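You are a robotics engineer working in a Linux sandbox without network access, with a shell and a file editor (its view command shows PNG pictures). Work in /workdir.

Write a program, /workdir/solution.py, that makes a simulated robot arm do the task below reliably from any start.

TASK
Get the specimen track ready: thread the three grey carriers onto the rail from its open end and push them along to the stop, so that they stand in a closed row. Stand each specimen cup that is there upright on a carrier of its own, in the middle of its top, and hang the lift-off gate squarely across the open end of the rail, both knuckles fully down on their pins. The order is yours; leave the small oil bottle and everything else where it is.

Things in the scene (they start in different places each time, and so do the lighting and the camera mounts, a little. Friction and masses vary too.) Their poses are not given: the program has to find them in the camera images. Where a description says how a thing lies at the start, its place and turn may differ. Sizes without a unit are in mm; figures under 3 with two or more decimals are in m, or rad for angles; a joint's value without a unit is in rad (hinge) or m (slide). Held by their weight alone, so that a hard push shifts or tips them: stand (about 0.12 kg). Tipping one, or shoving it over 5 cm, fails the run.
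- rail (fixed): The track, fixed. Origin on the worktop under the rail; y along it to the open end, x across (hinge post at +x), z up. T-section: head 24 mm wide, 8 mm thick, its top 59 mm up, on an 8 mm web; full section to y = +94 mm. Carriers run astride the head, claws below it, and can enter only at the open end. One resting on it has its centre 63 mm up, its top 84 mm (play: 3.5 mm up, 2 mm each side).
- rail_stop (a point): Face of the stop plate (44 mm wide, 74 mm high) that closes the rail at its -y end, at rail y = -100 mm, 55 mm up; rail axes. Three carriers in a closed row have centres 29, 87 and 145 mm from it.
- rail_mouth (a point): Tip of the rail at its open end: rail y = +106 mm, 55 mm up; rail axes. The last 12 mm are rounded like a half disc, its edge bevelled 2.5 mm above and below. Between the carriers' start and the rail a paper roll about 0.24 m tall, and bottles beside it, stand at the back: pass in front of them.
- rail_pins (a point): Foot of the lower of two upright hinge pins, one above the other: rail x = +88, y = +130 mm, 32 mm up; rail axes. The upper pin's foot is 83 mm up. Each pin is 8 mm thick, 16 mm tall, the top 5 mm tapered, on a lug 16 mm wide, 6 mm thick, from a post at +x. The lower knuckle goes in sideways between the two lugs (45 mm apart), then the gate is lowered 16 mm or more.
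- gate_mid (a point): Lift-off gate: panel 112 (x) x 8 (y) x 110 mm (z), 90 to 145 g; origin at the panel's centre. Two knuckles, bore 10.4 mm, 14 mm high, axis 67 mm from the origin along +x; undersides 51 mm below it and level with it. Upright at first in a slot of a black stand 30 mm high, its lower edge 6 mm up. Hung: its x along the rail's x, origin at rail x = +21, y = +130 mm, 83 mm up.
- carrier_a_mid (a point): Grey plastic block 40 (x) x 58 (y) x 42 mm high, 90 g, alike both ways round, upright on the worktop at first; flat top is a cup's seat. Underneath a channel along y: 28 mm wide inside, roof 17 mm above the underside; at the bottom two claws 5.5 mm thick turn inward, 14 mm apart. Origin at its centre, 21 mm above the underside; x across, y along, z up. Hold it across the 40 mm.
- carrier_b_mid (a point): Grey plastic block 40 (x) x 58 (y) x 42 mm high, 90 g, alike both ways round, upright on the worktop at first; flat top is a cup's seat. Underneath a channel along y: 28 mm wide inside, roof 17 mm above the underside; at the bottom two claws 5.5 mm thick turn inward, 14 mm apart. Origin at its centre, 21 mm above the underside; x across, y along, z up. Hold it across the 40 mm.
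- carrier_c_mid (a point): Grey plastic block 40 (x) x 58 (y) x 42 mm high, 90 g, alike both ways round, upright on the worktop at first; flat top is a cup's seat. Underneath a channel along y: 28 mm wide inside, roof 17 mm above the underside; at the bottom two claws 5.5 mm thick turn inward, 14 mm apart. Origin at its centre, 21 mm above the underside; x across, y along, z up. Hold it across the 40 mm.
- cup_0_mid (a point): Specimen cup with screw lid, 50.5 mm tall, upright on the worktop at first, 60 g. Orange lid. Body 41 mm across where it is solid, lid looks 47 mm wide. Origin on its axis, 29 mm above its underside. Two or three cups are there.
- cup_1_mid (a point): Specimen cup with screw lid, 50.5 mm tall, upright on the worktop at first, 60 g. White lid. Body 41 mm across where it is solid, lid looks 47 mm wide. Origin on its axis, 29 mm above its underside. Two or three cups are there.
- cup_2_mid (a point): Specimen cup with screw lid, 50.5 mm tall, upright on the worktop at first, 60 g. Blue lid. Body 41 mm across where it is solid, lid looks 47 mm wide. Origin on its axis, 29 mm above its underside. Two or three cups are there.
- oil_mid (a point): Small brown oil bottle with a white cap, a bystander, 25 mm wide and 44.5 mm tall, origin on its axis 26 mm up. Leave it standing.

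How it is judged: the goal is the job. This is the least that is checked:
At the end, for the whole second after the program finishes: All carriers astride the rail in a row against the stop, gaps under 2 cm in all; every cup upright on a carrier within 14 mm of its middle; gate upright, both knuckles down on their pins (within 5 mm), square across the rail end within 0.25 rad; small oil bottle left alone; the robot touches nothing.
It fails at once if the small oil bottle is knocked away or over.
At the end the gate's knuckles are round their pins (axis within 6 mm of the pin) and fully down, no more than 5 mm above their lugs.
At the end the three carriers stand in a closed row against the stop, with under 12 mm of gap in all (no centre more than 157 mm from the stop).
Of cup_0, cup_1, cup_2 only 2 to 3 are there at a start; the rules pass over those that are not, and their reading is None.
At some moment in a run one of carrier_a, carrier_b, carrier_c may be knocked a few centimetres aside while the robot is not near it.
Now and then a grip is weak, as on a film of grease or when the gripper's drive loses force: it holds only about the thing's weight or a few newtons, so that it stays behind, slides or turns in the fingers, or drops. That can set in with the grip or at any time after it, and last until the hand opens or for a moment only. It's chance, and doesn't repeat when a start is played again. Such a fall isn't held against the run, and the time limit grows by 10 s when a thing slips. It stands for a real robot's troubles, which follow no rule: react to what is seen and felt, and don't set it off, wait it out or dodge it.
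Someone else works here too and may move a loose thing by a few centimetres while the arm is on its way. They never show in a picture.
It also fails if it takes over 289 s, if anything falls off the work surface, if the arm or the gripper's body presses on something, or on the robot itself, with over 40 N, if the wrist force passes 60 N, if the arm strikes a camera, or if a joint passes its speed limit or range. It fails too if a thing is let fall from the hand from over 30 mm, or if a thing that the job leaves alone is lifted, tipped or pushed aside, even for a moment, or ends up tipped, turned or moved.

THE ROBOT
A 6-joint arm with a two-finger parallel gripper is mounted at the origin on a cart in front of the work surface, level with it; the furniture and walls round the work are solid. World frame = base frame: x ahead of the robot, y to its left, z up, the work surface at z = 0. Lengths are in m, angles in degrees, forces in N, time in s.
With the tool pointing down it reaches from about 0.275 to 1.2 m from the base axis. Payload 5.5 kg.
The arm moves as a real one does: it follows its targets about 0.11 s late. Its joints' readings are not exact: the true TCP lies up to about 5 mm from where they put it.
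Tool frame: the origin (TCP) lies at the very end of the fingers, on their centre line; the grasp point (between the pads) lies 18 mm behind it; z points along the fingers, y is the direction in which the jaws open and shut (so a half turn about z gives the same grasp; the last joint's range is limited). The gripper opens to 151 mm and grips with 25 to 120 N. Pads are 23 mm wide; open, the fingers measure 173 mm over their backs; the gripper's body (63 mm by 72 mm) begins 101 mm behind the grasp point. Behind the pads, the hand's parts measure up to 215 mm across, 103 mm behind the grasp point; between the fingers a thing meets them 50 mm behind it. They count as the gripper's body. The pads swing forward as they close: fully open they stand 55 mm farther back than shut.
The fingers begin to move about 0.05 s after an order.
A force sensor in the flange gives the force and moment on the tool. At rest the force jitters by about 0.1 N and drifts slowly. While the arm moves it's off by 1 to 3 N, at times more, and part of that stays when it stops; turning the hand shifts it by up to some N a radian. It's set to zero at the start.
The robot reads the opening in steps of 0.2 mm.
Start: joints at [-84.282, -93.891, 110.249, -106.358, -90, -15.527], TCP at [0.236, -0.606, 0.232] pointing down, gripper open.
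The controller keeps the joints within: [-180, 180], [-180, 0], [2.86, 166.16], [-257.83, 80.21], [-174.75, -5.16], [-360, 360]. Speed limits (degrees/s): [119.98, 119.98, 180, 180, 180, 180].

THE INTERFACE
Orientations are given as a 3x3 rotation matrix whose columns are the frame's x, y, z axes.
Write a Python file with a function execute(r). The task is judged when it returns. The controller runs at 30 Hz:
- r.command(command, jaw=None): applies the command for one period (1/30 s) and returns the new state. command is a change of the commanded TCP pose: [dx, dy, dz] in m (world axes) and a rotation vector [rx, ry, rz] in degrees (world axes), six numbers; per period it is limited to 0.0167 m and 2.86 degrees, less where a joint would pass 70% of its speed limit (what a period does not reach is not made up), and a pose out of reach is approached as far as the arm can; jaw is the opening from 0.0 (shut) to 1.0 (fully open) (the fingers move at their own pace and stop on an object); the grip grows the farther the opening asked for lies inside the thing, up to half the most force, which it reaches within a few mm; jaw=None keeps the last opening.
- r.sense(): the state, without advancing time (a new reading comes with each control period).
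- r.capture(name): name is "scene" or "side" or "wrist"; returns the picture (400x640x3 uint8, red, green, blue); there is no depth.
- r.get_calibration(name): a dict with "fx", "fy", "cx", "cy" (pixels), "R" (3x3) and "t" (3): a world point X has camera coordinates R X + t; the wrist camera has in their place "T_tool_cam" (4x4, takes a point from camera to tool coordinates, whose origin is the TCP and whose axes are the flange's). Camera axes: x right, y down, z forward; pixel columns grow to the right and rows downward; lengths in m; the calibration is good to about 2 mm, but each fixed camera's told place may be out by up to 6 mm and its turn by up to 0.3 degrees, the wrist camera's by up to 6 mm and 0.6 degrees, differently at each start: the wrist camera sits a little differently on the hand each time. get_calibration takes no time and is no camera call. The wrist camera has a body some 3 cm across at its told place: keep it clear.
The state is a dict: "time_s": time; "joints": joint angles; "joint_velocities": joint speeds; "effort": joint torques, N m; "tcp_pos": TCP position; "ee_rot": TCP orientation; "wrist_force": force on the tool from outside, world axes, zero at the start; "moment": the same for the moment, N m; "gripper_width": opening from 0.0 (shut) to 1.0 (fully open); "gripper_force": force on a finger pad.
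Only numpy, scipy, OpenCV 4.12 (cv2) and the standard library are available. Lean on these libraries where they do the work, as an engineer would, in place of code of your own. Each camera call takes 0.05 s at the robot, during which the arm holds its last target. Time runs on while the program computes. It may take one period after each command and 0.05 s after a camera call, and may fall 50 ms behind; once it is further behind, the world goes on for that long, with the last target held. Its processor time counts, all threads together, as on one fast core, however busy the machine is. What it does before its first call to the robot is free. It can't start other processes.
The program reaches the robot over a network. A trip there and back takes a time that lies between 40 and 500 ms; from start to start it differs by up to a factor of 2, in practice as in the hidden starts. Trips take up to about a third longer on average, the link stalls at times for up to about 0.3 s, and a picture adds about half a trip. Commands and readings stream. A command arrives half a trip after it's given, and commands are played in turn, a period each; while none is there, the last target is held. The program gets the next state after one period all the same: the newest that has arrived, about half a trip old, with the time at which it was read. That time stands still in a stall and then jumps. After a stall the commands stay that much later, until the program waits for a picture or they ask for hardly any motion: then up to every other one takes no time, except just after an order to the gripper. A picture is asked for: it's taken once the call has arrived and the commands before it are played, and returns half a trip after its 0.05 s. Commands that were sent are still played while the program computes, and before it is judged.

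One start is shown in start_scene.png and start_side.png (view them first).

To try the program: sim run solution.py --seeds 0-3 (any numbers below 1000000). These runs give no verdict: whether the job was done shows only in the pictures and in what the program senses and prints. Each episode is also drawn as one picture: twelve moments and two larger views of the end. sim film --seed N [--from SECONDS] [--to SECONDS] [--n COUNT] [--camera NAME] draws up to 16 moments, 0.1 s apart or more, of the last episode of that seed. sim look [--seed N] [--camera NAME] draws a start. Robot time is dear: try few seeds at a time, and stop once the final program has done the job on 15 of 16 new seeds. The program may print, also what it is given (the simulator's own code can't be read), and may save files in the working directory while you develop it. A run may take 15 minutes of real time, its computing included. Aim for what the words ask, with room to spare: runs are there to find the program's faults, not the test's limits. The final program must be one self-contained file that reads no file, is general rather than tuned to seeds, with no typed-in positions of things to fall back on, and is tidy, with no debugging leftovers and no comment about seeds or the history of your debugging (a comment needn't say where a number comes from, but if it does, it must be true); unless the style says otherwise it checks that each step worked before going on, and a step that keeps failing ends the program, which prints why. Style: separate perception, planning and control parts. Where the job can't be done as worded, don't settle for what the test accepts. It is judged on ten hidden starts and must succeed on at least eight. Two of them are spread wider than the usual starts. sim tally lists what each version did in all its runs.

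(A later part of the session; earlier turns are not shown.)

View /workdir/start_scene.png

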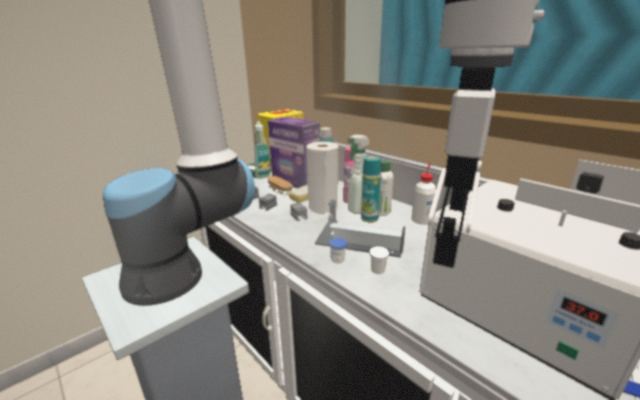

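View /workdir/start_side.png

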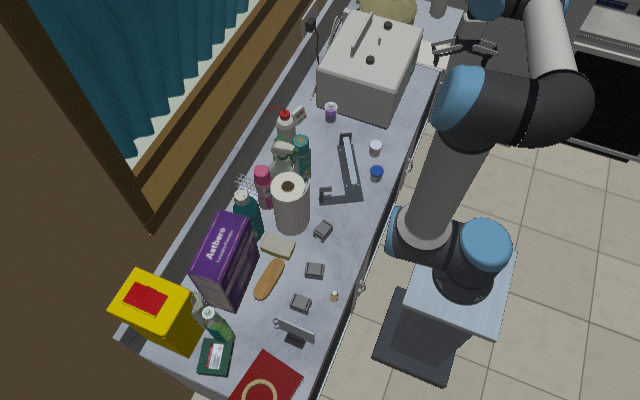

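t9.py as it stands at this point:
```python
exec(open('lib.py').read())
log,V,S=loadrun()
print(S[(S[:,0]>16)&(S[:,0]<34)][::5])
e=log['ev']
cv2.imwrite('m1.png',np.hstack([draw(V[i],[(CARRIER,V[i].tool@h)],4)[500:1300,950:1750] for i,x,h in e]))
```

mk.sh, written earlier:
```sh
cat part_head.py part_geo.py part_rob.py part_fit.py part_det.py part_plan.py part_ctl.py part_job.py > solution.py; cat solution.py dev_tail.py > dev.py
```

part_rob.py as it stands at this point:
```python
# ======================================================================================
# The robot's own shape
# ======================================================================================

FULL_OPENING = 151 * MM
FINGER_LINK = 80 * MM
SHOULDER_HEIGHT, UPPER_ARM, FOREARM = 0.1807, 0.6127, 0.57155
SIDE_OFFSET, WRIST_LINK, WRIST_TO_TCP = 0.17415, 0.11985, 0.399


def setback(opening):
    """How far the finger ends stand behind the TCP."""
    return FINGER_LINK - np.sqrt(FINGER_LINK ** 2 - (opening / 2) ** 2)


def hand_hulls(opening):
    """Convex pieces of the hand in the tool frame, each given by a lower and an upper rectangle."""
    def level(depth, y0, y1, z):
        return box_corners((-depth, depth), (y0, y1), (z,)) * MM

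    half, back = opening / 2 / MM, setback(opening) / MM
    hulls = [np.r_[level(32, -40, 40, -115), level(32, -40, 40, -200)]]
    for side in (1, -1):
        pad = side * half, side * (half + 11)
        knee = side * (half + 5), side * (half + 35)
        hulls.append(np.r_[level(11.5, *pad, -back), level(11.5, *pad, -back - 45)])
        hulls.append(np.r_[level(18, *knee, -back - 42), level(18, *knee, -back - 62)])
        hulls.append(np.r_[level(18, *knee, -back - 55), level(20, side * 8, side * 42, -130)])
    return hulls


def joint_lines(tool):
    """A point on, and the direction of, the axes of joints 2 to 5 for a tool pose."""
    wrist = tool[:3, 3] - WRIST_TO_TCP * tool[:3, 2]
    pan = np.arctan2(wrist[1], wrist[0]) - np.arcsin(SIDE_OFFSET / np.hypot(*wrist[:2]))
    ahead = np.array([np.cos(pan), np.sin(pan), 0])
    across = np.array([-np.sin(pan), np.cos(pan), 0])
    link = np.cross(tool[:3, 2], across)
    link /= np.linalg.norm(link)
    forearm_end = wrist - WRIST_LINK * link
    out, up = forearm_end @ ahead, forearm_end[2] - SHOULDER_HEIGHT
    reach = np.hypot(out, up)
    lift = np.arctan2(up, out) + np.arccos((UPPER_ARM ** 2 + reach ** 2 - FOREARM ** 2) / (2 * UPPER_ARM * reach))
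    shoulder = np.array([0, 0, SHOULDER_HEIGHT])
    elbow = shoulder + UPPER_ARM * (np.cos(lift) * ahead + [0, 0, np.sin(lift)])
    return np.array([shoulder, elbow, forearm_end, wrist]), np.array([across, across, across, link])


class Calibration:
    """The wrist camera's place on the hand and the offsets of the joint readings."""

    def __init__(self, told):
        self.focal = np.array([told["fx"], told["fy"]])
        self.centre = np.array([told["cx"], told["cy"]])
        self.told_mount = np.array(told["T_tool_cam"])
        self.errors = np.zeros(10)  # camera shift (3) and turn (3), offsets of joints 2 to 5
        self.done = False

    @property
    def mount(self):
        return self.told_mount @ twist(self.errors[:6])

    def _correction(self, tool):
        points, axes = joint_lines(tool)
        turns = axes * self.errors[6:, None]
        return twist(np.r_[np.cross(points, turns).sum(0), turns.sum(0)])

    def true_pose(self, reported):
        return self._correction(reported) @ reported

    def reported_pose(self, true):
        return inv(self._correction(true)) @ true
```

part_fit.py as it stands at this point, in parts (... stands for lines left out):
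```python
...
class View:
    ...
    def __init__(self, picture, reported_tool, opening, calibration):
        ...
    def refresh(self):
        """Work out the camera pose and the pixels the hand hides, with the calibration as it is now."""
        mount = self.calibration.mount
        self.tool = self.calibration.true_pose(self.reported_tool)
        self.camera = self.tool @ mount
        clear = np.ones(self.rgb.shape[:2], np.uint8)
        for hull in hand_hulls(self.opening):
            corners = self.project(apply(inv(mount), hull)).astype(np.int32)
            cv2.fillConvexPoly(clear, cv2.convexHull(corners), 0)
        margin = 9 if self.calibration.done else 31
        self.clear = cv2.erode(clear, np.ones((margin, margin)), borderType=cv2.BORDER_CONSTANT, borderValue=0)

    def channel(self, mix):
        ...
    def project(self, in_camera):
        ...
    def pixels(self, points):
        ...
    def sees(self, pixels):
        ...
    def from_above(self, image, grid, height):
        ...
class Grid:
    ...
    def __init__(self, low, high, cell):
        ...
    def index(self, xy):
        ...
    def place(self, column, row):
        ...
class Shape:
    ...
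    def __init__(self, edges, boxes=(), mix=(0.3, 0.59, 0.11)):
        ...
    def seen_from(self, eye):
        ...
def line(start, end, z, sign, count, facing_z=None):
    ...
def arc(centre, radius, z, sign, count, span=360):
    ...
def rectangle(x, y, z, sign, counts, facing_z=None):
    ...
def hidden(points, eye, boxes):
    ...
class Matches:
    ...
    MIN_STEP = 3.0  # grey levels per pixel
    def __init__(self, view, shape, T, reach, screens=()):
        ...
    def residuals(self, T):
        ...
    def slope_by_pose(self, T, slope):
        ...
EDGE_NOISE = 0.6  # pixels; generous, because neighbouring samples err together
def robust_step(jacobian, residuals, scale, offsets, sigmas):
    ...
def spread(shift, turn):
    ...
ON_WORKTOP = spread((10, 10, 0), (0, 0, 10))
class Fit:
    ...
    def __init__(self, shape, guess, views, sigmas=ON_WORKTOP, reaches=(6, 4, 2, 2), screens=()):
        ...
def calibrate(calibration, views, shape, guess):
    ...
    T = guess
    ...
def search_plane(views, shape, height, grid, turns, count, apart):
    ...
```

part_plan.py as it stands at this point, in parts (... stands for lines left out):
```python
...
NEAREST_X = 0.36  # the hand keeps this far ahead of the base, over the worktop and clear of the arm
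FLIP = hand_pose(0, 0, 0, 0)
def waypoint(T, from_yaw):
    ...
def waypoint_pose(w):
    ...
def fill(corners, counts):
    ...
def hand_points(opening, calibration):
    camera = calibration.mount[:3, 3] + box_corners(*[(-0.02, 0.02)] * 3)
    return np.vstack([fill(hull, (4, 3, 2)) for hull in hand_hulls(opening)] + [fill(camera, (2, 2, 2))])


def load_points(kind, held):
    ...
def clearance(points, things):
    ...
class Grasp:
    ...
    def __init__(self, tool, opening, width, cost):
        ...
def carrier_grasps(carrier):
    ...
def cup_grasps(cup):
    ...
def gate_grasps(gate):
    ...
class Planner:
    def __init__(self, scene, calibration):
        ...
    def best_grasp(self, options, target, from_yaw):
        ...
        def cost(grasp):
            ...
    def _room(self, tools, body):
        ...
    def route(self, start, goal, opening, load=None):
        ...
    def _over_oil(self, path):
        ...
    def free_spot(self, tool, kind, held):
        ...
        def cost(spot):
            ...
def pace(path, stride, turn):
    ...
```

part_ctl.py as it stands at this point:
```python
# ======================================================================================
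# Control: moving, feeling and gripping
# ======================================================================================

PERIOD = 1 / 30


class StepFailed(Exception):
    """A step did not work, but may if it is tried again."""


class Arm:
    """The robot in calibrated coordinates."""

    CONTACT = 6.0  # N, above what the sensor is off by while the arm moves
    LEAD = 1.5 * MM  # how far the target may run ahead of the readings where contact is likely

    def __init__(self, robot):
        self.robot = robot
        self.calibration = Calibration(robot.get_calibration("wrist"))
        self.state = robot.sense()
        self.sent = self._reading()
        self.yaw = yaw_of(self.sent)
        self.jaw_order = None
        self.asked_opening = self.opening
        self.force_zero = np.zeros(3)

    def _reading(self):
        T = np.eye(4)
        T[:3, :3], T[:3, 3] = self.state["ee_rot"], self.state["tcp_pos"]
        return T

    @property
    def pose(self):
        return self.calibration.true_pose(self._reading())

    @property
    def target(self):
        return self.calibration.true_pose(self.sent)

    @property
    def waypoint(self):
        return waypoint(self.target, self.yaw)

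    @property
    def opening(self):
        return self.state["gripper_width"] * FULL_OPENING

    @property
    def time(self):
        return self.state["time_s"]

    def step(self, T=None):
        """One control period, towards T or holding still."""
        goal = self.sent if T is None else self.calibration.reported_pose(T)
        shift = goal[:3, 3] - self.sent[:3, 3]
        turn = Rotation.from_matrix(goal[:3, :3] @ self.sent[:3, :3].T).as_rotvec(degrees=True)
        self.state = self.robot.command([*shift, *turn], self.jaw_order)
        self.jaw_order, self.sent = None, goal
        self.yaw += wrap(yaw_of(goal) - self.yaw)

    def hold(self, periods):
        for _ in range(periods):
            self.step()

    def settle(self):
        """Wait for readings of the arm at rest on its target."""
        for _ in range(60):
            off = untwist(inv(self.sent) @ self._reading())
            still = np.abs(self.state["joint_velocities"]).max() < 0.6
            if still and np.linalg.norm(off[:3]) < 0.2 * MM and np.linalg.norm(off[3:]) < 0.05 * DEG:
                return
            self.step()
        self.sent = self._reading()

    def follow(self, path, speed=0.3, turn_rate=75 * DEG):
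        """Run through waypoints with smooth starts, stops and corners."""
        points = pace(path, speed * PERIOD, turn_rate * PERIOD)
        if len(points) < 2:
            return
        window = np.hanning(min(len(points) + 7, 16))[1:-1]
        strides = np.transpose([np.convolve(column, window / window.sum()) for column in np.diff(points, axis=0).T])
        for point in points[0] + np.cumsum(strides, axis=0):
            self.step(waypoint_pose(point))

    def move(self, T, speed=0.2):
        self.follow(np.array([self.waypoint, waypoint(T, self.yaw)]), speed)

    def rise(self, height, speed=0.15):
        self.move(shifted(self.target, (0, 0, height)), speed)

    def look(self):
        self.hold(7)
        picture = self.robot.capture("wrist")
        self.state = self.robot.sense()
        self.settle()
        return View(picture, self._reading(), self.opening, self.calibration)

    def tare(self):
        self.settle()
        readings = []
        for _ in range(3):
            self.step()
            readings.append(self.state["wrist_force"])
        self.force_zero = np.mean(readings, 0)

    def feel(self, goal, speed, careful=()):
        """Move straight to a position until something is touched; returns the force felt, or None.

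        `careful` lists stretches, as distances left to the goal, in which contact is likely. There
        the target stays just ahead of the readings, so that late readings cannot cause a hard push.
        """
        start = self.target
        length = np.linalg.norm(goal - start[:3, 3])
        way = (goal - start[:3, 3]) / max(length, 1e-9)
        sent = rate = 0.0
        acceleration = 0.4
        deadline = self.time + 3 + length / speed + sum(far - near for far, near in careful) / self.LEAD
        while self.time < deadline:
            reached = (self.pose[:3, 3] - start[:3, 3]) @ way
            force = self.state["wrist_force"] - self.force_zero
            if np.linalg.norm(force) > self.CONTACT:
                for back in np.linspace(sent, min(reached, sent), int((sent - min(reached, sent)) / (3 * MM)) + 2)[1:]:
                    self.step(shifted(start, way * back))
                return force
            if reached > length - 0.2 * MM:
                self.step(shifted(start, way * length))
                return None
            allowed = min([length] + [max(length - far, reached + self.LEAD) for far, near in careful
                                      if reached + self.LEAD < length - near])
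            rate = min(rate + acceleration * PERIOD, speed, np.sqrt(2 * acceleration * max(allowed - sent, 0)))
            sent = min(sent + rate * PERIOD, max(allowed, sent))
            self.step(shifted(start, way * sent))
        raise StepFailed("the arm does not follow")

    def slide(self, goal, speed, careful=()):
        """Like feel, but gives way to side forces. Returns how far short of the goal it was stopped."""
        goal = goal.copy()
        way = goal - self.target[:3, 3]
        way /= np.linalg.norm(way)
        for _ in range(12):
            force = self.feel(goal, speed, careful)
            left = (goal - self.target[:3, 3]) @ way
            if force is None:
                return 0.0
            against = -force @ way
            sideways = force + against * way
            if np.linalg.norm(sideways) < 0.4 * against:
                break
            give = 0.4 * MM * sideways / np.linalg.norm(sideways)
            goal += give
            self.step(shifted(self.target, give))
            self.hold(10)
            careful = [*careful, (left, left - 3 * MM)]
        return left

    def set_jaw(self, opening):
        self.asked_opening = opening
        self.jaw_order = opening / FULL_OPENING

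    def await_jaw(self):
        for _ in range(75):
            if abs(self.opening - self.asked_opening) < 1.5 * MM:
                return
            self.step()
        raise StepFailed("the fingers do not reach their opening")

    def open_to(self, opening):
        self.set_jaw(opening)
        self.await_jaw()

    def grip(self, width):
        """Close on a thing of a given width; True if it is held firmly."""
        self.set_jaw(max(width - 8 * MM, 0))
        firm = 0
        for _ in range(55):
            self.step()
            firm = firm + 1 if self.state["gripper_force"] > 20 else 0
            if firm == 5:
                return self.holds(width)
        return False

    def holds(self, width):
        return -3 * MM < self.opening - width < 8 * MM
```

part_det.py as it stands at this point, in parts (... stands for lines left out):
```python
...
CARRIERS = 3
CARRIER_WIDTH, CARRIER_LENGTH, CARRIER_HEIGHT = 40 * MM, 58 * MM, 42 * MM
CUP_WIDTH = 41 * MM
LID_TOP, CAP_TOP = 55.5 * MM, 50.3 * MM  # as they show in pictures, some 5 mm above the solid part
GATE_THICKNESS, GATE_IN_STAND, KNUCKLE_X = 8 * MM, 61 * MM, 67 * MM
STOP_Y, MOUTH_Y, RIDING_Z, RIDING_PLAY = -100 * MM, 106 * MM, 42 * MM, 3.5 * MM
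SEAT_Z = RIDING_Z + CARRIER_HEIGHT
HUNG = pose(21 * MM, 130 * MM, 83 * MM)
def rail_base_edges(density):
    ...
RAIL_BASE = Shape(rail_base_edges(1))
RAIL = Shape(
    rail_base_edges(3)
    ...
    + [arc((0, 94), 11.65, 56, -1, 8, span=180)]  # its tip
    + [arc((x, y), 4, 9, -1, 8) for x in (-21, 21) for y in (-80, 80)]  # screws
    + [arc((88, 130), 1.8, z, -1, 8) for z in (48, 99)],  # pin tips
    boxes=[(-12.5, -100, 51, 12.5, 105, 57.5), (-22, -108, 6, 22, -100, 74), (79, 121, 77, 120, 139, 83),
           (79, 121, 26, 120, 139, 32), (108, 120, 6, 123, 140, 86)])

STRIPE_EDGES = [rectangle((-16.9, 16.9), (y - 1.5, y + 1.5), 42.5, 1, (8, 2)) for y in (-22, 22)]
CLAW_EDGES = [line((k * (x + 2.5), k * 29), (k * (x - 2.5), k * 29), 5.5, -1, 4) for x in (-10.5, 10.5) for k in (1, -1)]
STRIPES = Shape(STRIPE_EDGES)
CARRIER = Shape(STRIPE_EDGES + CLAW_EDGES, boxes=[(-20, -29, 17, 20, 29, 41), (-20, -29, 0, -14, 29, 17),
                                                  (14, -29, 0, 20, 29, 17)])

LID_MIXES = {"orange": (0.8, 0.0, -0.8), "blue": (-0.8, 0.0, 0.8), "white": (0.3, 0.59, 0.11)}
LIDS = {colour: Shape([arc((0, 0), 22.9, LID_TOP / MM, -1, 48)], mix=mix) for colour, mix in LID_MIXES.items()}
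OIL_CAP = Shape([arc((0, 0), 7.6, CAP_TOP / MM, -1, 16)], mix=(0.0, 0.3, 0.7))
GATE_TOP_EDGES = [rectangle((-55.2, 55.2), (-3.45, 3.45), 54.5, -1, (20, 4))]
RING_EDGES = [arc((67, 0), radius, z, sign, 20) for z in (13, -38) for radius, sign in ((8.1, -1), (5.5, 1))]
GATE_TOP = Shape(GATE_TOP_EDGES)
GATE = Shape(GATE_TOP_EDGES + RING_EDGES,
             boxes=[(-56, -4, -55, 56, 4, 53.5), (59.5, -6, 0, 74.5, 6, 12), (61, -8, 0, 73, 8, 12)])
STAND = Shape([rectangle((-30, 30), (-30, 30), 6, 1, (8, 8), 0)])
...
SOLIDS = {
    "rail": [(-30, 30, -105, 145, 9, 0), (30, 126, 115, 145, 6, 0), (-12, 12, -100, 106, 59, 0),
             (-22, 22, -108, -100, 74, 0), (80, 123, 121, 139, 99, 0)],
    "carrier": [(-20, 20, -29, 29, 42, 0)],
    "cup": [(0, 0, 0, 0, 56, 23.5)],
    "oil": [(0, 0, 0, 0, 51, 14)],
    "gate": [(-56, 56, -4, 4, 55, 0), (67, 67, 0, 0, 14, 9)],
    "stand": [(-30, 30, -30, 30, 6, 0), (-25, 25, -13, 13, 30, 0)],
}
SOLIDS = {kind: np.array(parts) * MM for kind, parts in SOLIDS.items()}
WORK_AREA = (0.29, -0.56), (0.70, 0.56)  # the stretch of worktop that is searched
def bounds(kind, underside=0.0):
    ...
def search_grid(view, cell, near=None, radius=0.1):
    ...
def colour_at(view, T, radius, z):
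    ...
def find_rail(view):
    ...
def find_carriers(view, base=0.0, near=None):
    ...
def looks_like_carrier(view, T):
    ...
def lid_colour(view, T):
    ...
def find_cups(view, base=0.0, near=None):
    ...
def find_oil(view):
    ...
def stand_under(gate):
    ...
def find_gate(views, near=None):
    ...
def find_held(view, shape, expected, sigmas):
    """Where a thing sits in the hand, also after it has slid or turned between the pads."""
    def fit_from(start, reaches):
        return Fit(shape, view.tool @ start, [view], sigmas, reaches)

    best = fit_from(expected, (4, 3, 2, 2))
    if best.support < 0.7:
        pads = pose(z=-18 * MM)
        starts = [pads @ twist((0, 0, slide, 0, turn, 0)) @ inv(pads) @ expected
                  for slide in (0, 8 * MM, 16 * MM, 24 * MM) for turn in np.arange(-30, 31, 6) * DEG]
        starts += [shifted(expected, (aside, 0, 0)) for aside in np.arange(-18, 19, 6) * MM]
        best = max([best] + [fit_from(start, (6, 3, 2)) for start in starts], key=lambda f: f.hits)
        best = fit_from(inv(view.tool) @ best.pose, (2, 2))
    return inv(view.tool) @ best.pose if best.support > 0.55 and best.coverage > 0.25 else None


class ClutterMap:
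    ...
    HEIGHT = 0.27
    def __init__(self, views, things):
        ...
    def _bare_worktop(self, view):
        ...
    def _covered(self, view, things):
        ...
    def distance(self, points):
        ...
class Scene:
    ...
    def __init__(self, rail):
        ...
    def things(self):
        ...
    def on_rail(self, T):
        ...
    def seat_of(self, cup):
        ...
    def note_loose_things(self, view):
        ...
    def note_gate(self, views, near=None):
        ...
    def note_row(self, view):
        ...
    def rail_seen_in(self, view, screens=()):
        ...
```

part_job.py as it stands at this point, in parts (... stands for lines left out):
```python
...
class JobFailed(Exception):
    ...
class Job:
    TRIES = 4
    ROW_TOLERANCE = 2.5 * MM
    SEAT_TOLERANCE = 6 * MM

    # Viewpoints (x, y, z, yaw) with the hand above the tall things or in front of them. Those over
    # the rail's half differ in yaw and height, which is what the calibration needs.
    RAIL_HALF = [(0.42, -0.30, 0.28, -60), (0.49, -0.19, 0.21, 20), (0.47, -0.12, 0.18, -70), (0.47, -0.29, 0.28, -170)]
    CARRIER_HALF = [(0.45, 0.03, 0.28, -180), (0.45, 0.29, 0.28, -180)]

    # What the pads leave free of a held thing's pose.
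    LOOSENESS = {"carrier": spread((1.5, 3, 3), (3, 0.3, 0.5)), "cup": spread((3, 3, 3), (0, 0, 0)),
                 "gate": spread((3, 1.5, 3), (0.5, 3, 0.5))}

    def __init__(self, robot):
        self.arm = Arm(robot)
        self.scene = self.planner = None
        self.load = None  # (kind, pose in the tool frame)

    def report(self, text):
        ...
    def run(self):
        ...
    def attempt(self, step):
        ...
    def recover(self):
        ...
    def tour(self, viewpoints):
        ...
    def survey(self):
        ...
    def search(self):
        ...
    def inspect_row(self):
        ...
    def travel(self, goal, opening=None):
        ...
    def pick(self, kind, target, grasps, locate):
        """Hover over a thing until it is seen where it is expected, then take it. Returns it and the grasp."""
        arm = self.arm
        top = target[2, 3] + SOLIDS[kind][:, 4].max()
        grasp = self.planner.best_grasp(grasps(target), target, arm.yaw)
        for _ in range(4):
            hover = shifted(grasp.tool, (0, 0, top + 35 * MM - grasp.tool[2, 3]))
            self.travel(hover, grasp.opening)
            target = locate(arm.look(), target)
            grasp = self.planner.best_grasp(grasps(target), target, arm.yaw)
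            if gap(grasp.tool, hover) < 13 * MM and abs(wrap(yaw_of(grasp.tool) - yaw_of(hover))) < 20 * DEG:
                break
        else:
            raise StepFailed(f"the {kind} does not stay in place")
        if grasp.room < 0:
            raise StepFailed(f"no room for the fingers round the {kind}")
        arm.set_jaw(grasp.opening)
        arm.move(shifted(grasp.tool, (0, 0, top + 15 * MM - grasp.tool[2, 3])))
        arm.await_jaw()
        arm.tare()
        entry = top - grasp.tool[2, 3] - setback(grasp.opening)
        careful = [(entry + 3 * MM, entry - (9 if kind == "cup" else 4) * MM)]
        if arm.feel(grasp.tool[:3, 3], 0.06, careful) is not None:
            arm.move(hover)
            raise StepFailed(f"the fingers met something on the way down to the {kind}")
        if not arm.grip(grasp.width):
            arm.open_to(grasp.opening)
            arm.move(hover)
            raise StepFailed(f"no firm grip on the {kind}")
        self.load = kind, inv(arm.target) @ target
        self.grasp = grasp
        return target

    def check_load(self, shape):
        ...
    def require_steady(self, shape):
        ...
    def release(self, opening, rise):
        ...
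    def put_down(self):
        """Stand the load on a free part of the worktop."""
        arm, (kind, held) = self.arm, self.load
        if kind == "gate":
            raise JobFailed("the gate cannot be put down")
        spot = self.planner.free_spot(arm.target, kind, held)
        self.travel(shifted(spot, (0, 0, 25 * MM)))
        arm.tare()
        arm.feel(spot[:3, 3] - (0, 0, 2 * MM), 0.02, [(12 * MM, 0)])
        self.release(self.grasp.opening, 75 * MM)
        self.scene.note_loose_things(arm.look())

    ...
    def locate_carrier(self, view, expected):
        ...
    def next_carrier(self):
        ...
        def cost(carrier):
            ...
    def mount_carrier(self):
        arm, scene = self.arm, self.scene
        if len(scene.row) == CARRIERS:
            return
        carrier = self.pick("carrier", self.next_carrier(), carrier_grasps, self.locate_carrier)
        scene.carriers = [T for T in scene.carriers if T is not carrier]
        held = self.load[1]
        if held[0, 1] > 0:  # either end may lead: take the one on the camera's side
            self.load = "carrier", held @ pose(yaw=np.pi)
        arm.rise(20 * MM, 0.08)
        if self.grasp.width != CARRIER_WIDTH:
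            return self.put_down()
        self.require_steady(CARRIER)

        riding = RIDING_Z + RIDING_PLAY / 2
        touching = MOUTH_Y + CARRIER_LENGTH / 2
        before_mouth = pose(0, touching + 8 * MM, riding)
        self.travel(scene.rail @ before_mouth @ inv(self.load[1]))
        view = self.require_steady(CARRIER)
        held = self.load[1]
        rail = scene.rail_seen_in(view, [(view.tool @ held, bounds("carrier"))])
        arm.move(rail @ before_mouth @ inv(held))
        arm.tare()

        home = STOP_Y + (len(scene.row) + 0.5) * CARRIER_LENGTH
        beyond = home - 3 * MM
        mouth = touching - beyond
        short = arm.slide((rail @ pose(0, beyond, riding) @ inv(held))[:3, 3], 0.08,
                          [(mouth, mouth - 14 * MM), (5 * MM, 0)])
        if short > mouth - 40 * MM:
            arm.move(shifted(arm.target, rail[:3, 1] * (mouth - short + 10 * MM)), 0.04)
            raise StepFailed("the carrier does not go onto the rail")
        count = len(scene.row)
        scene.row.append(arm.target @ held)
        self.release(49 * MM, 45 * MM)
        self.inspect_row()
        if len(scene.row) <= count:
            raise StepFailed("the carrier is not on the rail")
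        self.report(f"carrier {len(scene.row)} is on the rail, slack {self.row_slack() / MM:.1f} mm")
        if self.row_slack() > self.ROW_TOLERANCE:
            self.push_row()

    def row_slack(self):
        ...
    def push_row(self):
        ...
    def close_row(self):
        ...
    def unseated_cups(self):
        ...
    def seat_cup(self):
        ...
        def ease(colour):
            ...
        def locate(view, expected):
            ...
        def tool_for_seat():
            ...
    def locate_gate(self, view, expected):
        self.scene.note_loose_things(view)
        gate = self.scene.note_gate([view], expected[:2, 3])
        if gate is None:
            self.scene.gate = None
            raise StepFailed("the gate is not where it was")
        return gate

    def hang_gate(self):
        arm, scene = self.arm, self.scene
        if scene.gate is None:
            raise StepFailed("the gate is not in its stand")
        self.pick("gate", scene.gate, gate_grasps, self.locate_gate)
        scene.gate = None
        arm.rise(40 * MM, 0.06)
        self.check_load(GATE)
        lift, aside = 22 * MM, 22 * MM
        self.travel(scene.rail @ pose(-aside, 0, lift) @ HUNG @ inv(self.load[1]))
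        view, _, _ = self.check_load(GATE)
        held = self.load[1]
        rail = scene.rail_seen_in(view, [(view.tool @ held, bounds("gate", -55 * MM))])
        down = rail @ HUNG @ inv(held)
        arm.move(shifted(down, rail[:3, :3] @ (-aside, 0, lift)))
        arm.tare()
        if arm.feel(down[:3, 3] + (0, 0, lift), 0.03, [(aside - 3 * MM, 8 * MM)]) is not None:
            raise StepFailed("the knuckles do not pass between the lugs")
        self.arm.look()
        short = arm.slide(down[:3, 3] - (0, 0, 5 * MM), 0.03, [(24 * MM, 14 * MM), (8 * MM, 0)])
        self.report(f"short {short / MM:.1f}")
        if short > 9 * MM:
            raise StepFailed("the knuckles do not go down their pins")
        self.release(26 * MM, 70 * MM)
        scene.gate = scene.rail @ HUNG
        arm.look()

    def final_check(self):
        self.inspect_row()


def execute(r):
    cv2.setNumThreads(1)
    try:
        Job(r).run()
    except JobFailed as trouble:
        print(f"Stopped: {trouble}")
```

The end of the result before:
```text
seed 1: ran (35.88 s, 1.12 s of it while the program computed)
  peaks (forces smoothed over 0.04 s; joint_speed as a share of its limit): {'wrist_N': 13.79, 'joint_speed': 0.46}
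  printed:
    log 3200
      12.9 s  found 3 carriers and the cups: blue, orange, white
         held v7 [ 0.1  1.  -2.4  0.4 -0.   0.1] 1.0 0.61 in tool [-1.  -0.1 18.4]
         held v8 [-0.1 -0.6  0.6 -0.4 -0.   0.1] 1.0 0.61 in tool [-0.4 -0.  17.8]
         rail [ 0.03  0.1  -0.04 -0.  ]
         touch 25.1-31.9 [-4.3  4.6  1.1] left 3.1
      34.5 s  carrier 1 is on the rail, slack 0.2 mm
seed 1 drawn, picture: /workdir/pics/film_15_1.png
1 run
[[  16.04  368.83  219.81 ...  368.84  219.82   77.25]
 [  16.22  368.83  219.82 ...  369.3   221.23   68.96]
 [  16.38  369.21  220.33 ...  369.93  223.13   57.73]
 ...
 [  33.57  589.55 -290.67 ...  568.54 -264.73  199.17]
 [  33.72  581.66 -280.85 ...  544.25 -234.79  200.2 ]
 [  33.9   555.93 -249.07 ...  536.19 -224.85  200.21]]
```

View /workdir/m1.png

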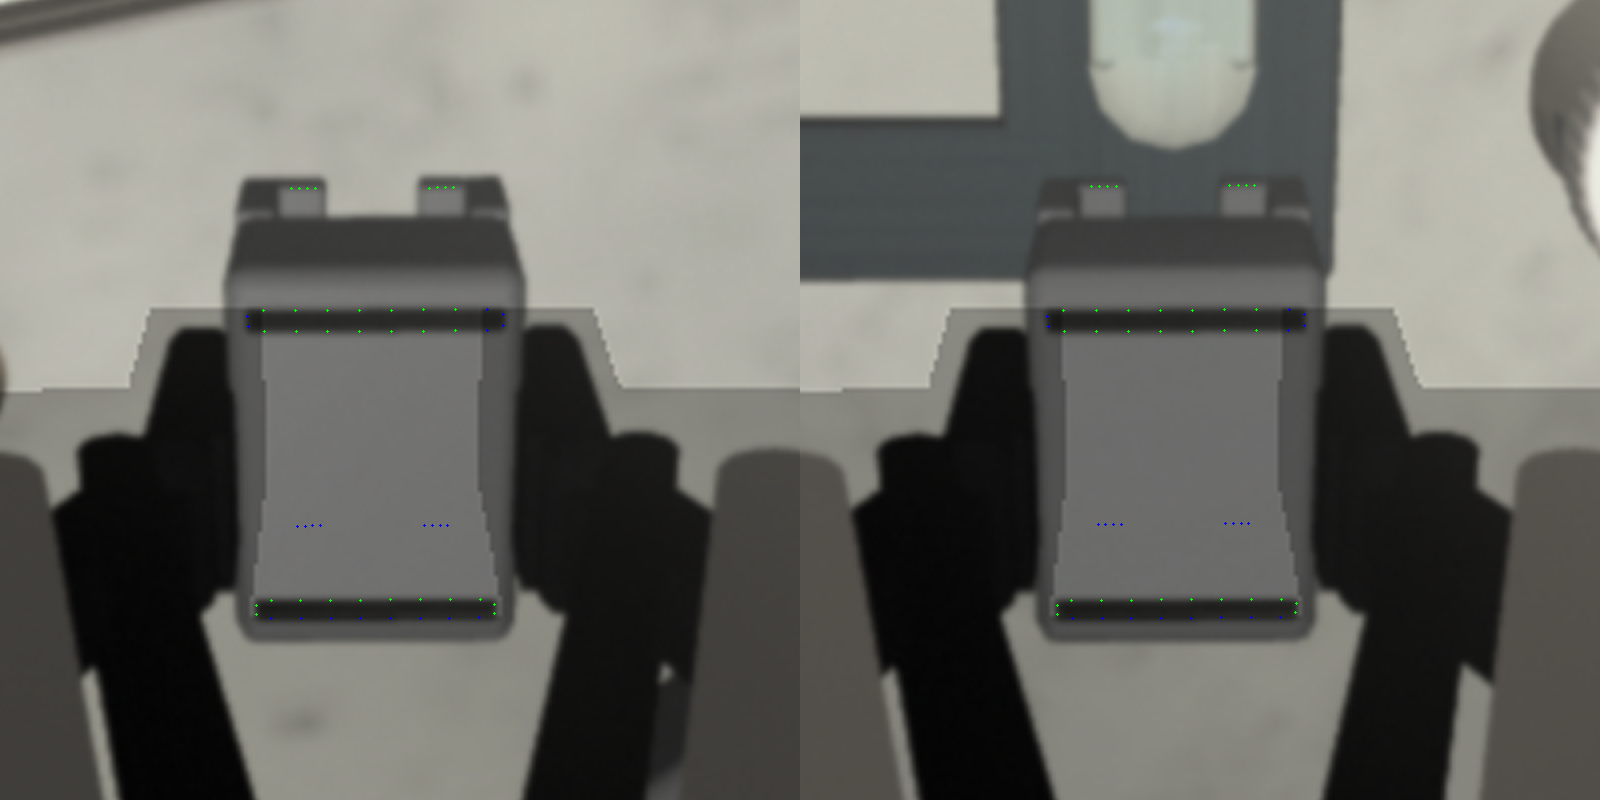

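```bash
cd /workdir; python3 - <<'E'
s=open('part_rob.py').read()
s=s.replace("hulls = [np.r_[level(32, -40, 40, -115), level(32, -40, 40, -200)]]","hulls = [np.r_[level(15, -40, 40, -125), level(32, -40, 40, -155)]]")
open('part_rob.py','w').write(s)
s=open('part_fit.py').read()
s=s.replace("margin = 9 if","margin = 3 if")
open('part_fit.py','w').write(s)
s=open('part_plan.py').read()
s=s.replace("""    return np.vstack([fill(hull, (4, 3, 2)) for hull in hand_hulls(opening)] + [fill(camera, (2, 2, 2))])""","""    body = box_corners((-32, 32), (-36, 36), (-119, -200)) * MM
    return np.vstack([fill(hull, (4, 3, 2)) for hull in hand_hulls(opening)] + [fill(body, (3, 3, 2)), camera])""")
open('part_plan.py','w').write(s)
E
cat > t9.py <<'E'
exec(open('lib.py').read())
import sys;np.set_printoptions(threshold=sys.maxsize)
log,V,S=loadrun(3200)
print(S[(S[:,0]>16.2)&(S[:,0]<20.5)][::5])
print(S[(S[:,0]>25)&(S[:,0]<30)][::8])
print(S[(S[:,0]>30.5)&(S[:,0]<32.8)][::2])
for i,x,h in log['ev']:
  for sh in (CARRIER,STRIPES):
    F=Fit(sh,V[i].tool@log['ev'][0][1],[V[i]],spread((1.5,3,3),(3 if sh is CARRIER else .1,.3,.5)),(3,2,2));print(untwist(inv(V[i].tool@log['ev'][0][1])@F.pose)*1000,F.coverage,F.support)
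for c in find_carriers(V[6]): print(pp(Fit(STRIPES,c,[V[6]],spread((3,3,5),(0,0,2))).pose),pp(Fit(CARRIER,c,[V[6]],spread((3,3,5),(0,0,2))).pose))
E
python3 t9.py
```

```text
[[ 16.22 368.83 219.82  77.3   -9.77   4.35   0.21  55.99   0.   369.3  221.23  68.96]
 [ 16.38 369.21 220.33  74.71  -9.41   4.23   1.45  55.99   0.   369.93 223.13  57.73]
 [ 16.54 369.69 222.3   62.66  -9.84   4.43  -0.69  55.99   0.   369.95 223.2   57.32]
 [ 16.72 369.77 223.14  57.44  -9.64   4.59   0.27  55.99   0.   369.95 223.2   57.32]
 [ 16.88 369.93 223.2   57.31  -9.7    4.27   0.28  55.99   0.   369.95 223.2   56.87]
 [ 17.05 369.97 223.21  57.24  -9.54   4.39   0.56  55.99   0.   369.94 223.2   48.87]
 [ 17.22 370.14 223.24  53.54  -9.47   4.61   0.31  55.99   0.   369.94 223.2   40.36]
 [ 17.38 369.96 223.21  44.16  -9.59   4.32  -1.11  55.99   0.   369.94 223.2   40.26]
 [ 17.52 369.76 223.17  40.49  -9.15   4.41  -0.18  55.99   0.   369.94 223.2   39.06]
 [ 17.71 369.94 223.21  40.01  -9.43   4.73   0.25  55.99   0.   369.94 223.2   38.62]
 [ 17.88 369.91 223.2   38.85  -9.39   4.54   0.37  55.99   0.   369.94 223.2   37.47]
 [ 18.05 369.95 223.2   37.97  -9.39   4.73   0.33  55.99   0.   369.94 223.2   36.72]
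 [ 18.19 369.92 223.2   37.21  -9.27   4.31   0.59  55.99   0.   369.94 223.2   35.85]
 [ 18.38 369.93 223.21  36.19  -9.37   4.22   0.51  55.99   0.   369.93 223.2   34.84]
 [ 18.55 369.94 223.2   35.32  -9.62   4.46   0.39  55.99   0.   369.93 223.2   34.01]
 [ 18.72 369.92 223.2   34.41  -9.26   4.25   0.23  55.99   0.   369.93 223.2   31.28]
 [ 18.88 370.   223.22  33.21  -9.35   4.16   1.04  55.99   0.   369.93 223.2   21.53]
 [ 19.03 370.09 223.23  27.08  -9.86   4.39   0.55  55.99   0.   369.92 223.2   16.32]
 [ 19.21 369.78 223.17  17.81  -9.57   4.26  -0.61  55.99   0.   369.92 223.2   16.32]
 [ 19.38 369.84 223.19  16.32  -9.13   4.36   0.09  55.99   0.   369.92 223.2   16.32]
 [ 19.56 369.91 223.2   16.31  -9.08   4.35  -0.04  54.44   0.   369.92 223.2   16.32]
 [ 19.72 370.49 223.29  16.78 -10.08   4.49   7.51  37.84  61.69 369.92 223.2   16.32]
 [ 19.88 370.5  223.29  16.77 -10.19   4.49   7.54  37.84  61.68 369.92 223.2   16.4 ]
 [ 20.05 370.5  223.3   16.79  -9.88   4.58   6.39  37.84  61.69 369.92 223.2   19.75]
 [ 20.22 369.79 223.18  17.62  -9.85   4.75  -1.25  37.84  61.06 369.93 223.2   29.45]
 [ 20.38 369.71 223.17  24.17  -9.24   4.28  -1.23  37.84  61.06 369.94 223.2   35.68]]
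[[  25.03  455.56 -125.36   61.79    1.72    1.47   -0.77   37.84   61.1   455.59 -125.34   61.81]
 [  25.3   455.51 -125.3    61.74    1.56    1.65   -0.6    37.84   61.1   459.5  -130.17   61.81]
 [  25.57  459.73 -130.48   61.8     1.78    1.14   -0.83   37.84   61.1   460.62 -131.56   61.8 ]
 [  25.82  460.67 -131.66   61.72    1.35    1.88   -0.77   37.84   61.1   461.55 -132.71   61.8 ]
 [  26.11  461.62 -132.83   61.73    1.44    1.56   -1.     37.84   61.1   462.48 -133.85   61.8 ]
 [  26.37  462.5  -133.91   61.73    1.35    1.8    -1.02   37.84   61.1   463.36 -134.94   61.8 ]
 [  26.63  463.37 -134.98   61.73    1.19    1.62   -0.83   37.84   61.1   464.25 -136.04   61.8 ]
 [  26.8   463.89 -135.63   61.73    1.03    1.33   -0.62   37.84   61.1   464.85 -136.78   61.8 ]
 [  27.17  464.71 -136.65   61.73    1.36    1.43   -0.9    37.84   61.1   465.59 -137.69   61.8 ]
 [  27.43  465.57 -137.71   61.73    1.17    1.7    -1.07   37.84   61.1   466.46 -138.77   61.8 ]
 [  27.7   466.42 -138.76   61.73    1.32    1.62   -0.79   37.84   61.1   467.3  -139.81   61.8 ]
 [  27.96  467.26 -139.79   61.73    1.31    1.94   -0.62   37.84   61.1   468.15 -140.86   61.8 ]
 [  28.23  468.09 -140.82   61.74    1.65    1.71   -0.91   37.84   61.1   468.98 -141.88   61.8 ]
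 [  28.5   468.94 -141.86   61.72    1.61    1.44   -0.7    37.84   61.1   470.26 -143.46   61.8 ]
 [  28.77  471.26 -144.73   61.63    1.17    2.28   -0.28   37.84   61.1   482.   -157.95   61.78]
 [  29.02  483.1  -159.32   61.74    1.64    1.71   -0.73   37.84   61.1   495.42 -174.52   61.77]
 [  29.3   496.52 -175.9    61.71    0.7     1.58   -1.2    37.84   61.1   508.84 -191.09   61.76]
 [  29.57  509.93 -192.46   61.7     1.99    1.59   -1.17   37.84   61.1   522.26 -207.65   61.74]
 [  29.82  522.51 -207.99   61.68    1.14    1.71   -1.16   37.84   61.1   535.69 -224.22   61.73]]
[[  30.52  558.18 -252.     61.66    1.14    1.15   -1.06   37.84   61.1   570.94 -267.7    61.69]
 [  30.6   561.97 -256.65   61.68    1.86    1.73   -0.62   37.84   61.1   574.29 -271.85   61.69]
 [  30.68  565.74 -261.31   61.65    1.39    1.85   -0.64   37.84   61.1   577.65 -275.99   61.68]
 [  30.73  568.25 -264.41   61.64    1.04    2.06   -0.88   37.84   61.1   581.01 -280.13   61.68]
 [  30.8   572.03 -269.07   61.63    1.19    0.94    0.07   37.84   61.1   584.37 -284.27   61.68]
 [  30.87  575.39 -273.21   61.62    0.64    0.97   -0.75   37.84   61.1   587.27 -287.85   61.67]
 [  30.93  578.75 -277.36   61.62    1.63    1.22   -1.23   37.84   61.1   588.89 -289.85   61.67]
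 [  30.98  581.26 -280.46   61.61    1.65    0.91   -1.06   37.84   61.1   588.99 -289.97   61.67]
 [  31.05  584.51 -284.47   61.61    1.37    1.77   -1.06   37.84   61.1   588.99 -289.97   61.67]
 [  31.13  587.55 -288.25   61.62    1.98    0.77   -1.13   37.84   61.1   588.99 -289.97   61.67]
 [  31.2   588.59 -289.55   61.61    1.64    1.66   -0.59   37.84   61.1   589.06 -290.06   61.67]
 [  31.27  588.85 -289.86   61.58    1.37    1.51   -0.75   37.84   61.1   589.75 -290.91   61.67]
 [  31.33  588.9  -289.91   61.57    1.25    1.57   -1.04   37.84   61.1   589.86 -291.04   61.67]
 [  31.4   588.97 -289.98   61.57    0.82    1.78   -0.68   37.84   61.1   589.88 -291.07   61.67]
 [  31.48  589.4  -290.5    61.57    1.38    1.52   -0.69   37.84   61.1   590.09 -291.33   61.67]
 [  31.53  589.66 -290.83   61.59    1.26    1.45   -0.94   37.84   61.1   590.49 -291.82   61.67]
 [  31.6   589.78 -290.98   61.6     0.93    1.46   -0.89   37.84   61.1   590.69 -292.07   61.67]
 [  31.65  589.86 -291.07   61.59    0.84    1.75   -0.66   37.84   61.1   590.77 -292.16   61.67]
 [  31.73  590.13 -291.4    61.56   -1.4     4.08    0.26   37.84   61.18  591.05 -292.51   61.67]
 [  31.8   590.15 -291.44   61.32   -2.27    5.64    0.06   37.84   61.2   591.1  -292.58   61.67]
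 [  31.87  590.17 -291.46   61.19   -2.92    6.44    0.54   37.84   61.22  590.18 -291.44   61.67]
 [  31.93  590.2  -291.5    61.1    -4.08    7.83    0.43   37.84   61.25  590.18 -291.44   61.67]
 [  31.97  590.21 -291.51   61.     -4.67    8.84    0.9    37.84   61.27  590.18 -291.44   61.67]
 [  32.06  590.14 -291.35   60.99   -0.42    3.67   -1.58   37.84   61.14  590.18 -291.44   61.67]
 [  32.12  590.19 -291.42   61.42    1.28    1.43    0.17   46.91    0.    590.18 -291.44   61.67]
 [  32.2   590.21 -291.45   61.65    1.08    1.54   -0.01   48.91    0.    590.18 -291.44   61.7 ]
 [  32.26  590.19 -291.44   61.67    1.05    1.61   -0.11   48.91    0.    590.18 -291.44   62.21]
 [  32.33  590.17 -291.44   61.67    0.89    1.45    0.12   48.91    0.    590.18 -291.44   64.18]
 [  32.4   590.17 -291.44   61.67    1.14    1.46   -0.14   48.91    0.    590.19 -291.44   68.53]
 [  32.47  590.14 -291.41   61.87    1.08    1.59   -0.14   48.91    0.    590.19 -291.45   75.45]
 [  32.54  590.06 -291.34   63.05    1.27    1.63   -0.72   48.91    0.    590.19 -291.45   84.17]
 [  32.6   589.99 -291.29   65.45    1.49    1.08   -1.43   48.91    0.    590.2  -291.46   92.9 ]
 [  32.67  589.94 -291.26   70.37    1.47    1.49   -1.24   48.91    0.    590.2  -291.46   99.82]
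 [  32.73  589.97 -291.27   76.57    1.52    1.18   -0.58   48.91    0.    590.21 -291.46  104.16]
 [  32.79  590.09 -291.38   84.97    1.19    1.84    0.3    48.91    0.    590.21 -291.46  106.14]]
[ 0.14  0.81 -1.69  9.53 -0.42  2.37] 0.8214285714285714 1.0
[ 0.15 -0.05 -0.8  -0.09 -0.42  2.33] 0.95 1.0
[ 0.07  0.16 -0.98  2.5  -0.27  3.64] 0.8214285714285714 1.0
[ 0.07 -0.12 -0.67 -0.11 -0.26  3.81] 0.95 1.0
[461.08  28.84   0.4   62.75] [461.69  28.22  -0.36  62.78]
[368.06 224.76  -0.47  78.11] [368.4  224.75  -1.21  78.09]
```

```bash
cd /workdir; python3 - <<'E'
s=open('part_ctl.py').read()
s=s.replace("LEAD = 1.5 * MM","LEAD = 2.5 * MM")
a=s.index("        deadline = self.time + 3");b=s.index("    def slide(")
s=s[:a]+'''        farthest, since = 0.0, self.time
        while True:
            reached = (self.pose[:3, 3] - start[:3, 3]) @ way
            force = self.state["wrist_force"] - self.force_zero
            if reached > farthest + 0.2 * MM:
                farthest, since = reached, self.time
            stuck = self.time - since > 1.5
            if np.linalg.norm(force) > self.CONTACT or stuck:
                touched = min(reached, sent)
                for back in np.linspace(sent, touched, int((sent - touched) / (4 * MM)) + 2)[1:]:
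                    self.step(shifted(start, way * back))
                return force
            if reached > length - 0.3 * MM:
                self.step(shifted(start, way * length))
                return None
            allowed = min([length] + [max(length - far, reached + self.LEAD) for far, near in careful
                                      if reached + self.LEAD < length - near])
            rate = min(rate + acceleration * PERIOD, speed, np.sqrt(2 * acceleration * max(allowed - sent, 0)))
            sent = min(sent + rate * PERIOD, max(allowed, sent))
            self.step(shifted(start, way * sent))

'''+s[b:]
s=s.replace("if np.linalg.norm(sideways) < 0.4 * against:","if np.linalg.norm(sideways) < max(0.4 * against, 2.0):")
s=s.replace("return -3 * MM < self.opening - width < 8 * MM","return -5 * MM < self.opening - width < 8 * MM")
open('part_ctl.py','w').write(s)
s=open('part_det.py').read()
s=s.replace("k * 29), (k * (x - 2.5), k * 29), 5.5, -1, 4) for x in (-10.5, 10.5) for k","k * 28.7), (k * (x - 2.5), k * 28.7), 5.5, -1, 4)\n              for x in (-10.5, 10.5) for k")
s=s.replace('''    def fit_from(start, reaches):
        return Fit(shape, view.tool @ start, [view], sigmas, reaches)

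    best = fit_from(expected, (4, 3, 2, 2))
''','''    def fit_from(start, reaches):
        return Fit(shape, view.tool @ start, [view], 3 * sigmas, reaches)

    best = Fit(shape, view.tool @ expected, [view], sigmas, (4, 3, 2, 2))
''')
open('part_det.py','w').write(s)
s=open('part_job.py').read()
s=s.replace('spread((1.5, 3, 3), (3, 0.3, 0.5))','spread((2, 0.5, 1.5), (1, 0.3, 1))').replace('spread((3, 3, 3), (0, 0, 0))','spread((1.5, 2, 1.5), (0, 0, 0))').replace('spread((3, 1.5, 3), (0.5, 3, 0.5))','spread((1, 1.5, 1.5), (0.5, 1, 1))')
s=s.replace("self.load = kind, inv(arm.target) @ target","self.load = kind, inv(arm.pose) @ target")
s=s.replace("""        if short > mouth - 40 * MM:
            arm.move(shifted(arm.target, rail[:3, 1] * (mouth - short + 10 * MM)), 0.04)
""","""        if short > mouth - 50 * MM:
            if arm.slide(arm.target[:3, 3] + rail[:3, 1] * (mouth - short + 10 * MM), 0.02) > 8 * MM:
                raise JobFailed("a carrier is jammed on the rail's end")
""")
a=s.index("    def hang_gate");b=s.index("def execute")
s=s[:a]+'''    def hang_gate(self):
        arm, scene = self.arm, self.scene
        if scene.gate is None:
            raise StepFailed("the gate is not in its stand")
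        self.pick("gate", scene.gate, gate_grasps, self.locate_gate)
        scene.gate = None
        arm.rise(40 * MM, 0.06)
        self.check_load(GATE)
        lift, aside = 22 * MM, 22 * MM
        beside_pins = pose(-aside, 0, lift) @ HUNG
        self.travel(scene.rail @ beside_pins @ inv(self.load[1]))
        for _ in range(3):
            view, _, _ = self.check_load(GATE)
            held = self.load[1]
            rail = scene.rail_seen_in(view, [(view.tool @ held, bounds("gate", -55 * MM))])
            beside, down = rail @ beside_pins @ inv(held), rail @ HUNG @ inv(held)
            arm.move(beside)
            arm.tare()
            if arm.feel(down[:3, 3] + (0, 0, lift), 0.03, [(aside - 3 * MM, 8 * MM)]) is None:
                arm.tare()
                short = arm.slide(down[:3, 3] - (0, 0, 4 * MM), 0.03, [(lift, 13 * MM), (7 * MM, 0)])
                if short < 8 * MM:
                    break
                arm.slide(np.r_[arm.target[:2, 3], beside[2, 3]], 0.02)
            self.report("the knuckles did not go onto the pins")
            arm.feel(beside[:3, 3], 0.02)
        else:
            raise StepFailed("the gate does not go onto its pins")
        self.release(26 * MM, 70 * MM)
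        scene.gate = scene.rail @ HUNG
        self.check_gate()

    def check_gate(self):
        view = self.arm.look()
        scene = self.scene
        on_pins = scene.rail_seen_in(view, [(scene.gate, bounds("gate", -55 * MM))]) @ HUNG
        fit = Fit(GATE, on_pins, [view], spread((1.5, 4, 3), (1, 2, 4)), (8, 5, 3, 2))
        knuckle = apply(inv(on_pins) @ fit.pose, (KNUCKLE_X, 0, 0)) - (KNUCKLE_X, 0, 0)
        turn = wrap(yaw_of(fit.pose) - yaw_of(on_pins))
        self.report(f"gate: knuckle {np.round(knuckle / MM, 1)} mm from its seat, turned {turn / DEG:.1f} degrees, {fit.support:.2f}")

    def final_check(self):
        self.inspect_row()


'''+s[b:]
s=s.replace('''        if kind == "gate":
            raise JobFailed("the gate cannot be put down")
''','''        if kind == "gate":
            return self.return_gate()
''')
s=s.replace("    def check_gate(self):",'''    def return_gate(self):
        """Put the gate back into the slot of its stand."""
        arm, scene = self.arm, self.scene
        in_stand = scene.stand @ pose(z=GATE_IN_STAND)
        tool = in_stand @ inv(self.load[1])
        self.travel(shifted(tool, (0, 0, 40 * MM)))
        arm.tare()
        if arm.slide(tool[:3, 3] - (0, 0, 2 * MM), 0.02, [(34 * MM, 20 * MM), (6 * MM, 0)]) > 12 * MM:
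            raise JobFailed("the gate goes neither onto its pins nor back into its stand")
        self.release(self.grasp.opening, 70 * MM)
        scene.gate = in_stand

    def check_gate(self):''')
open('part_job.py','w').write(s)
E
sh mk.sh; sim run dev.py --seeds 1-2
```

```text
seed 1: ran (104.99 s, 2.15 s of it while the program computed)
  peaks (forces smoothed over 0.04 s; joint_speed as a share of its limit): {'wrist_N': 29.49, 'joint_speed': 0.56}; upsets: ['carrier_b knocked at 52.0 s']
  printed:
    log 3200
      12.9 s  found 3 carriers and the cups: blue, orange, white
         held v7 [-0.1  0.6 -0.2 -0.1  0.  -0. ] 1.0 0.82 in tool [-0.  -0.1 16.6]
         held v8 [-0.1 -0.2  0.  -0.2  0.   0. ] 1.0 0.82 in tool [ 0.2 -0.  16.6]
         rail [-0.    0.09 -0.06  0.01]
         touch 24.6-29.9 [-3.9  4.8  1.2] left 2.5
      32.5 s  carrier 1 is on the rail, slack 0.2 mm
         held v11 [ 0.3  0.5 -0.1 -0.1  0.  -0. ] 1.0 0.82 in tool [ 0.  -0.1 16.5]
         held v12 [-0.1 -0.2  0.1 -0.2  0.   0. ] 1.0 0.82 in tool [ 0.2 -0.  16.5]
         rail [ 0.    0.09 -0.    0.  ]
         touch 44.1-48.6 [-5.2  6.4  2.3] left 2.5
      51.0 s  carrier 2 is on the rail, slack 0.4 mm
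         held v15 [0.1 0.5 0.  0.1 0.  0. ] 1.0 0.79 in tool [-6.  -0.2 16.4]
         held v16 [-0.1 -0.2  0.1 -0.3 -0.   0.1] 1.0 0.79 in tool [-5.7 -0.1 16.4]
         rail [ 0.03  0.17 -0.03 -0.  ]
         touch 63.0-66.7 [-4.6  5.2  2.1] left 2.3
      69.1 s  carrier 3 is on the rail, slack 0.3 mm
         held v19 [-0.2 -0.3 -0.5 -0.  -0.  -0. ] 1.0 0.56 in tool [-0.5 -0.1 21. ]
         held v20 [ 0. -0. -0. -0.  0. -0.] 1.0 0.56 in tool [-0.5 -0.1 21.1]
         touch 78.8-79.9 [-1.5  0.9  9.9] left 3.6
      82.8 s  the blue cup stands 1.5 mm from its carrier's middle
         held v23 [ 0.4 -0.4  0.4  0.   0.  -0. ] 1.0 0.54 in tool [-0.1 -0.1 20. ]
         held v24 [ 0.2 -0.2  0.3 -0.   0.  -0. ] 1.0 0.54 in tool [ 0.2 -0.1 19.7]
         touch 92.8-93.7 [-0.9  1.   9.3] left 5.0
      96.6 s  the orange cup stands 0.6 mm from its carrier's middle
         held v27 [-0.  -0.3 -0.5 -0.   0.  -0. ] 1.0 0.56 in tool [-0.5 -0.  20.9]
    Traceback (most recent call last):
      File "/workdir/dev.py", line 1530, in execute
        try: _execute(W())
             ~~~~~~~~^^^^^
      File "/workdir/dev.py", line 1490, in execute
        Job(r).run()
        ~~~~~~~~~~^^
      File "/workdir/dev.py", line 1113, in run
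        self.attempt(self.seat_cup)
        ~~~~~~~~~~~~^^^^^^^^^^^^^^^
      File "/workdir/dev.py", line 1121, in attempt
        return step()
      File "/workdir/dev.py", line 1400, in seat_cup
        carrier = next(T for i, T in enumerate(scene.row) if i not in taken)
    StopIteration
seed 2: stopped at 58.43 s: the force at the wrist passed 60 N (58.43 s, 1.88 s of it while the program computed)
  peaks (forces smoothed over 0.04 s; joint_speed as a share of its limit): {'wrist_N': 69.88, 'joint_speed': 0.45}; upsets: ['carrier_a was moved 19 mm at 15.4 s']
  printed:
    log 9492
      12.9 s  found 3 carriers and the cups: blue, orange, white
         held v8 [-0.3  0.3  0.2 -0.2 -0.   0. ] 1.0 0.84 in tool [ 0.3  0.  16.3]
         held v9 [-0.1  0.3 -0.4  0.2 -0.  -0. ] 1.0 0.84 in tool [-0.1  0.1 16.6]
         rail [-0.13  0.25  0.02 -0.01]
         touch 25.8-31.3 [-2.9  6.9  1.4] left 2.5
      33.8 s  mount_carrier: the carrier is not on the rail
         held v17 [-0.1  0.2  0.1 -0.2 -0.   0.1] 1.0 0.8 in tool [-5.6  0.1 16.4]
         held v18 [-0.1  0.3 -0.4  0.2 -0.   0. ] 1.0 0.8 in tool [-5.9  0.1 16.7]
         rail [-0.2   0.17  0.09 -0.  ]
seed 1 drawn, picture: /workdir/pics/film_17_1.png
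seed 2 drawn, picture: /workdir/pics/film_17_2.png
2 run
```

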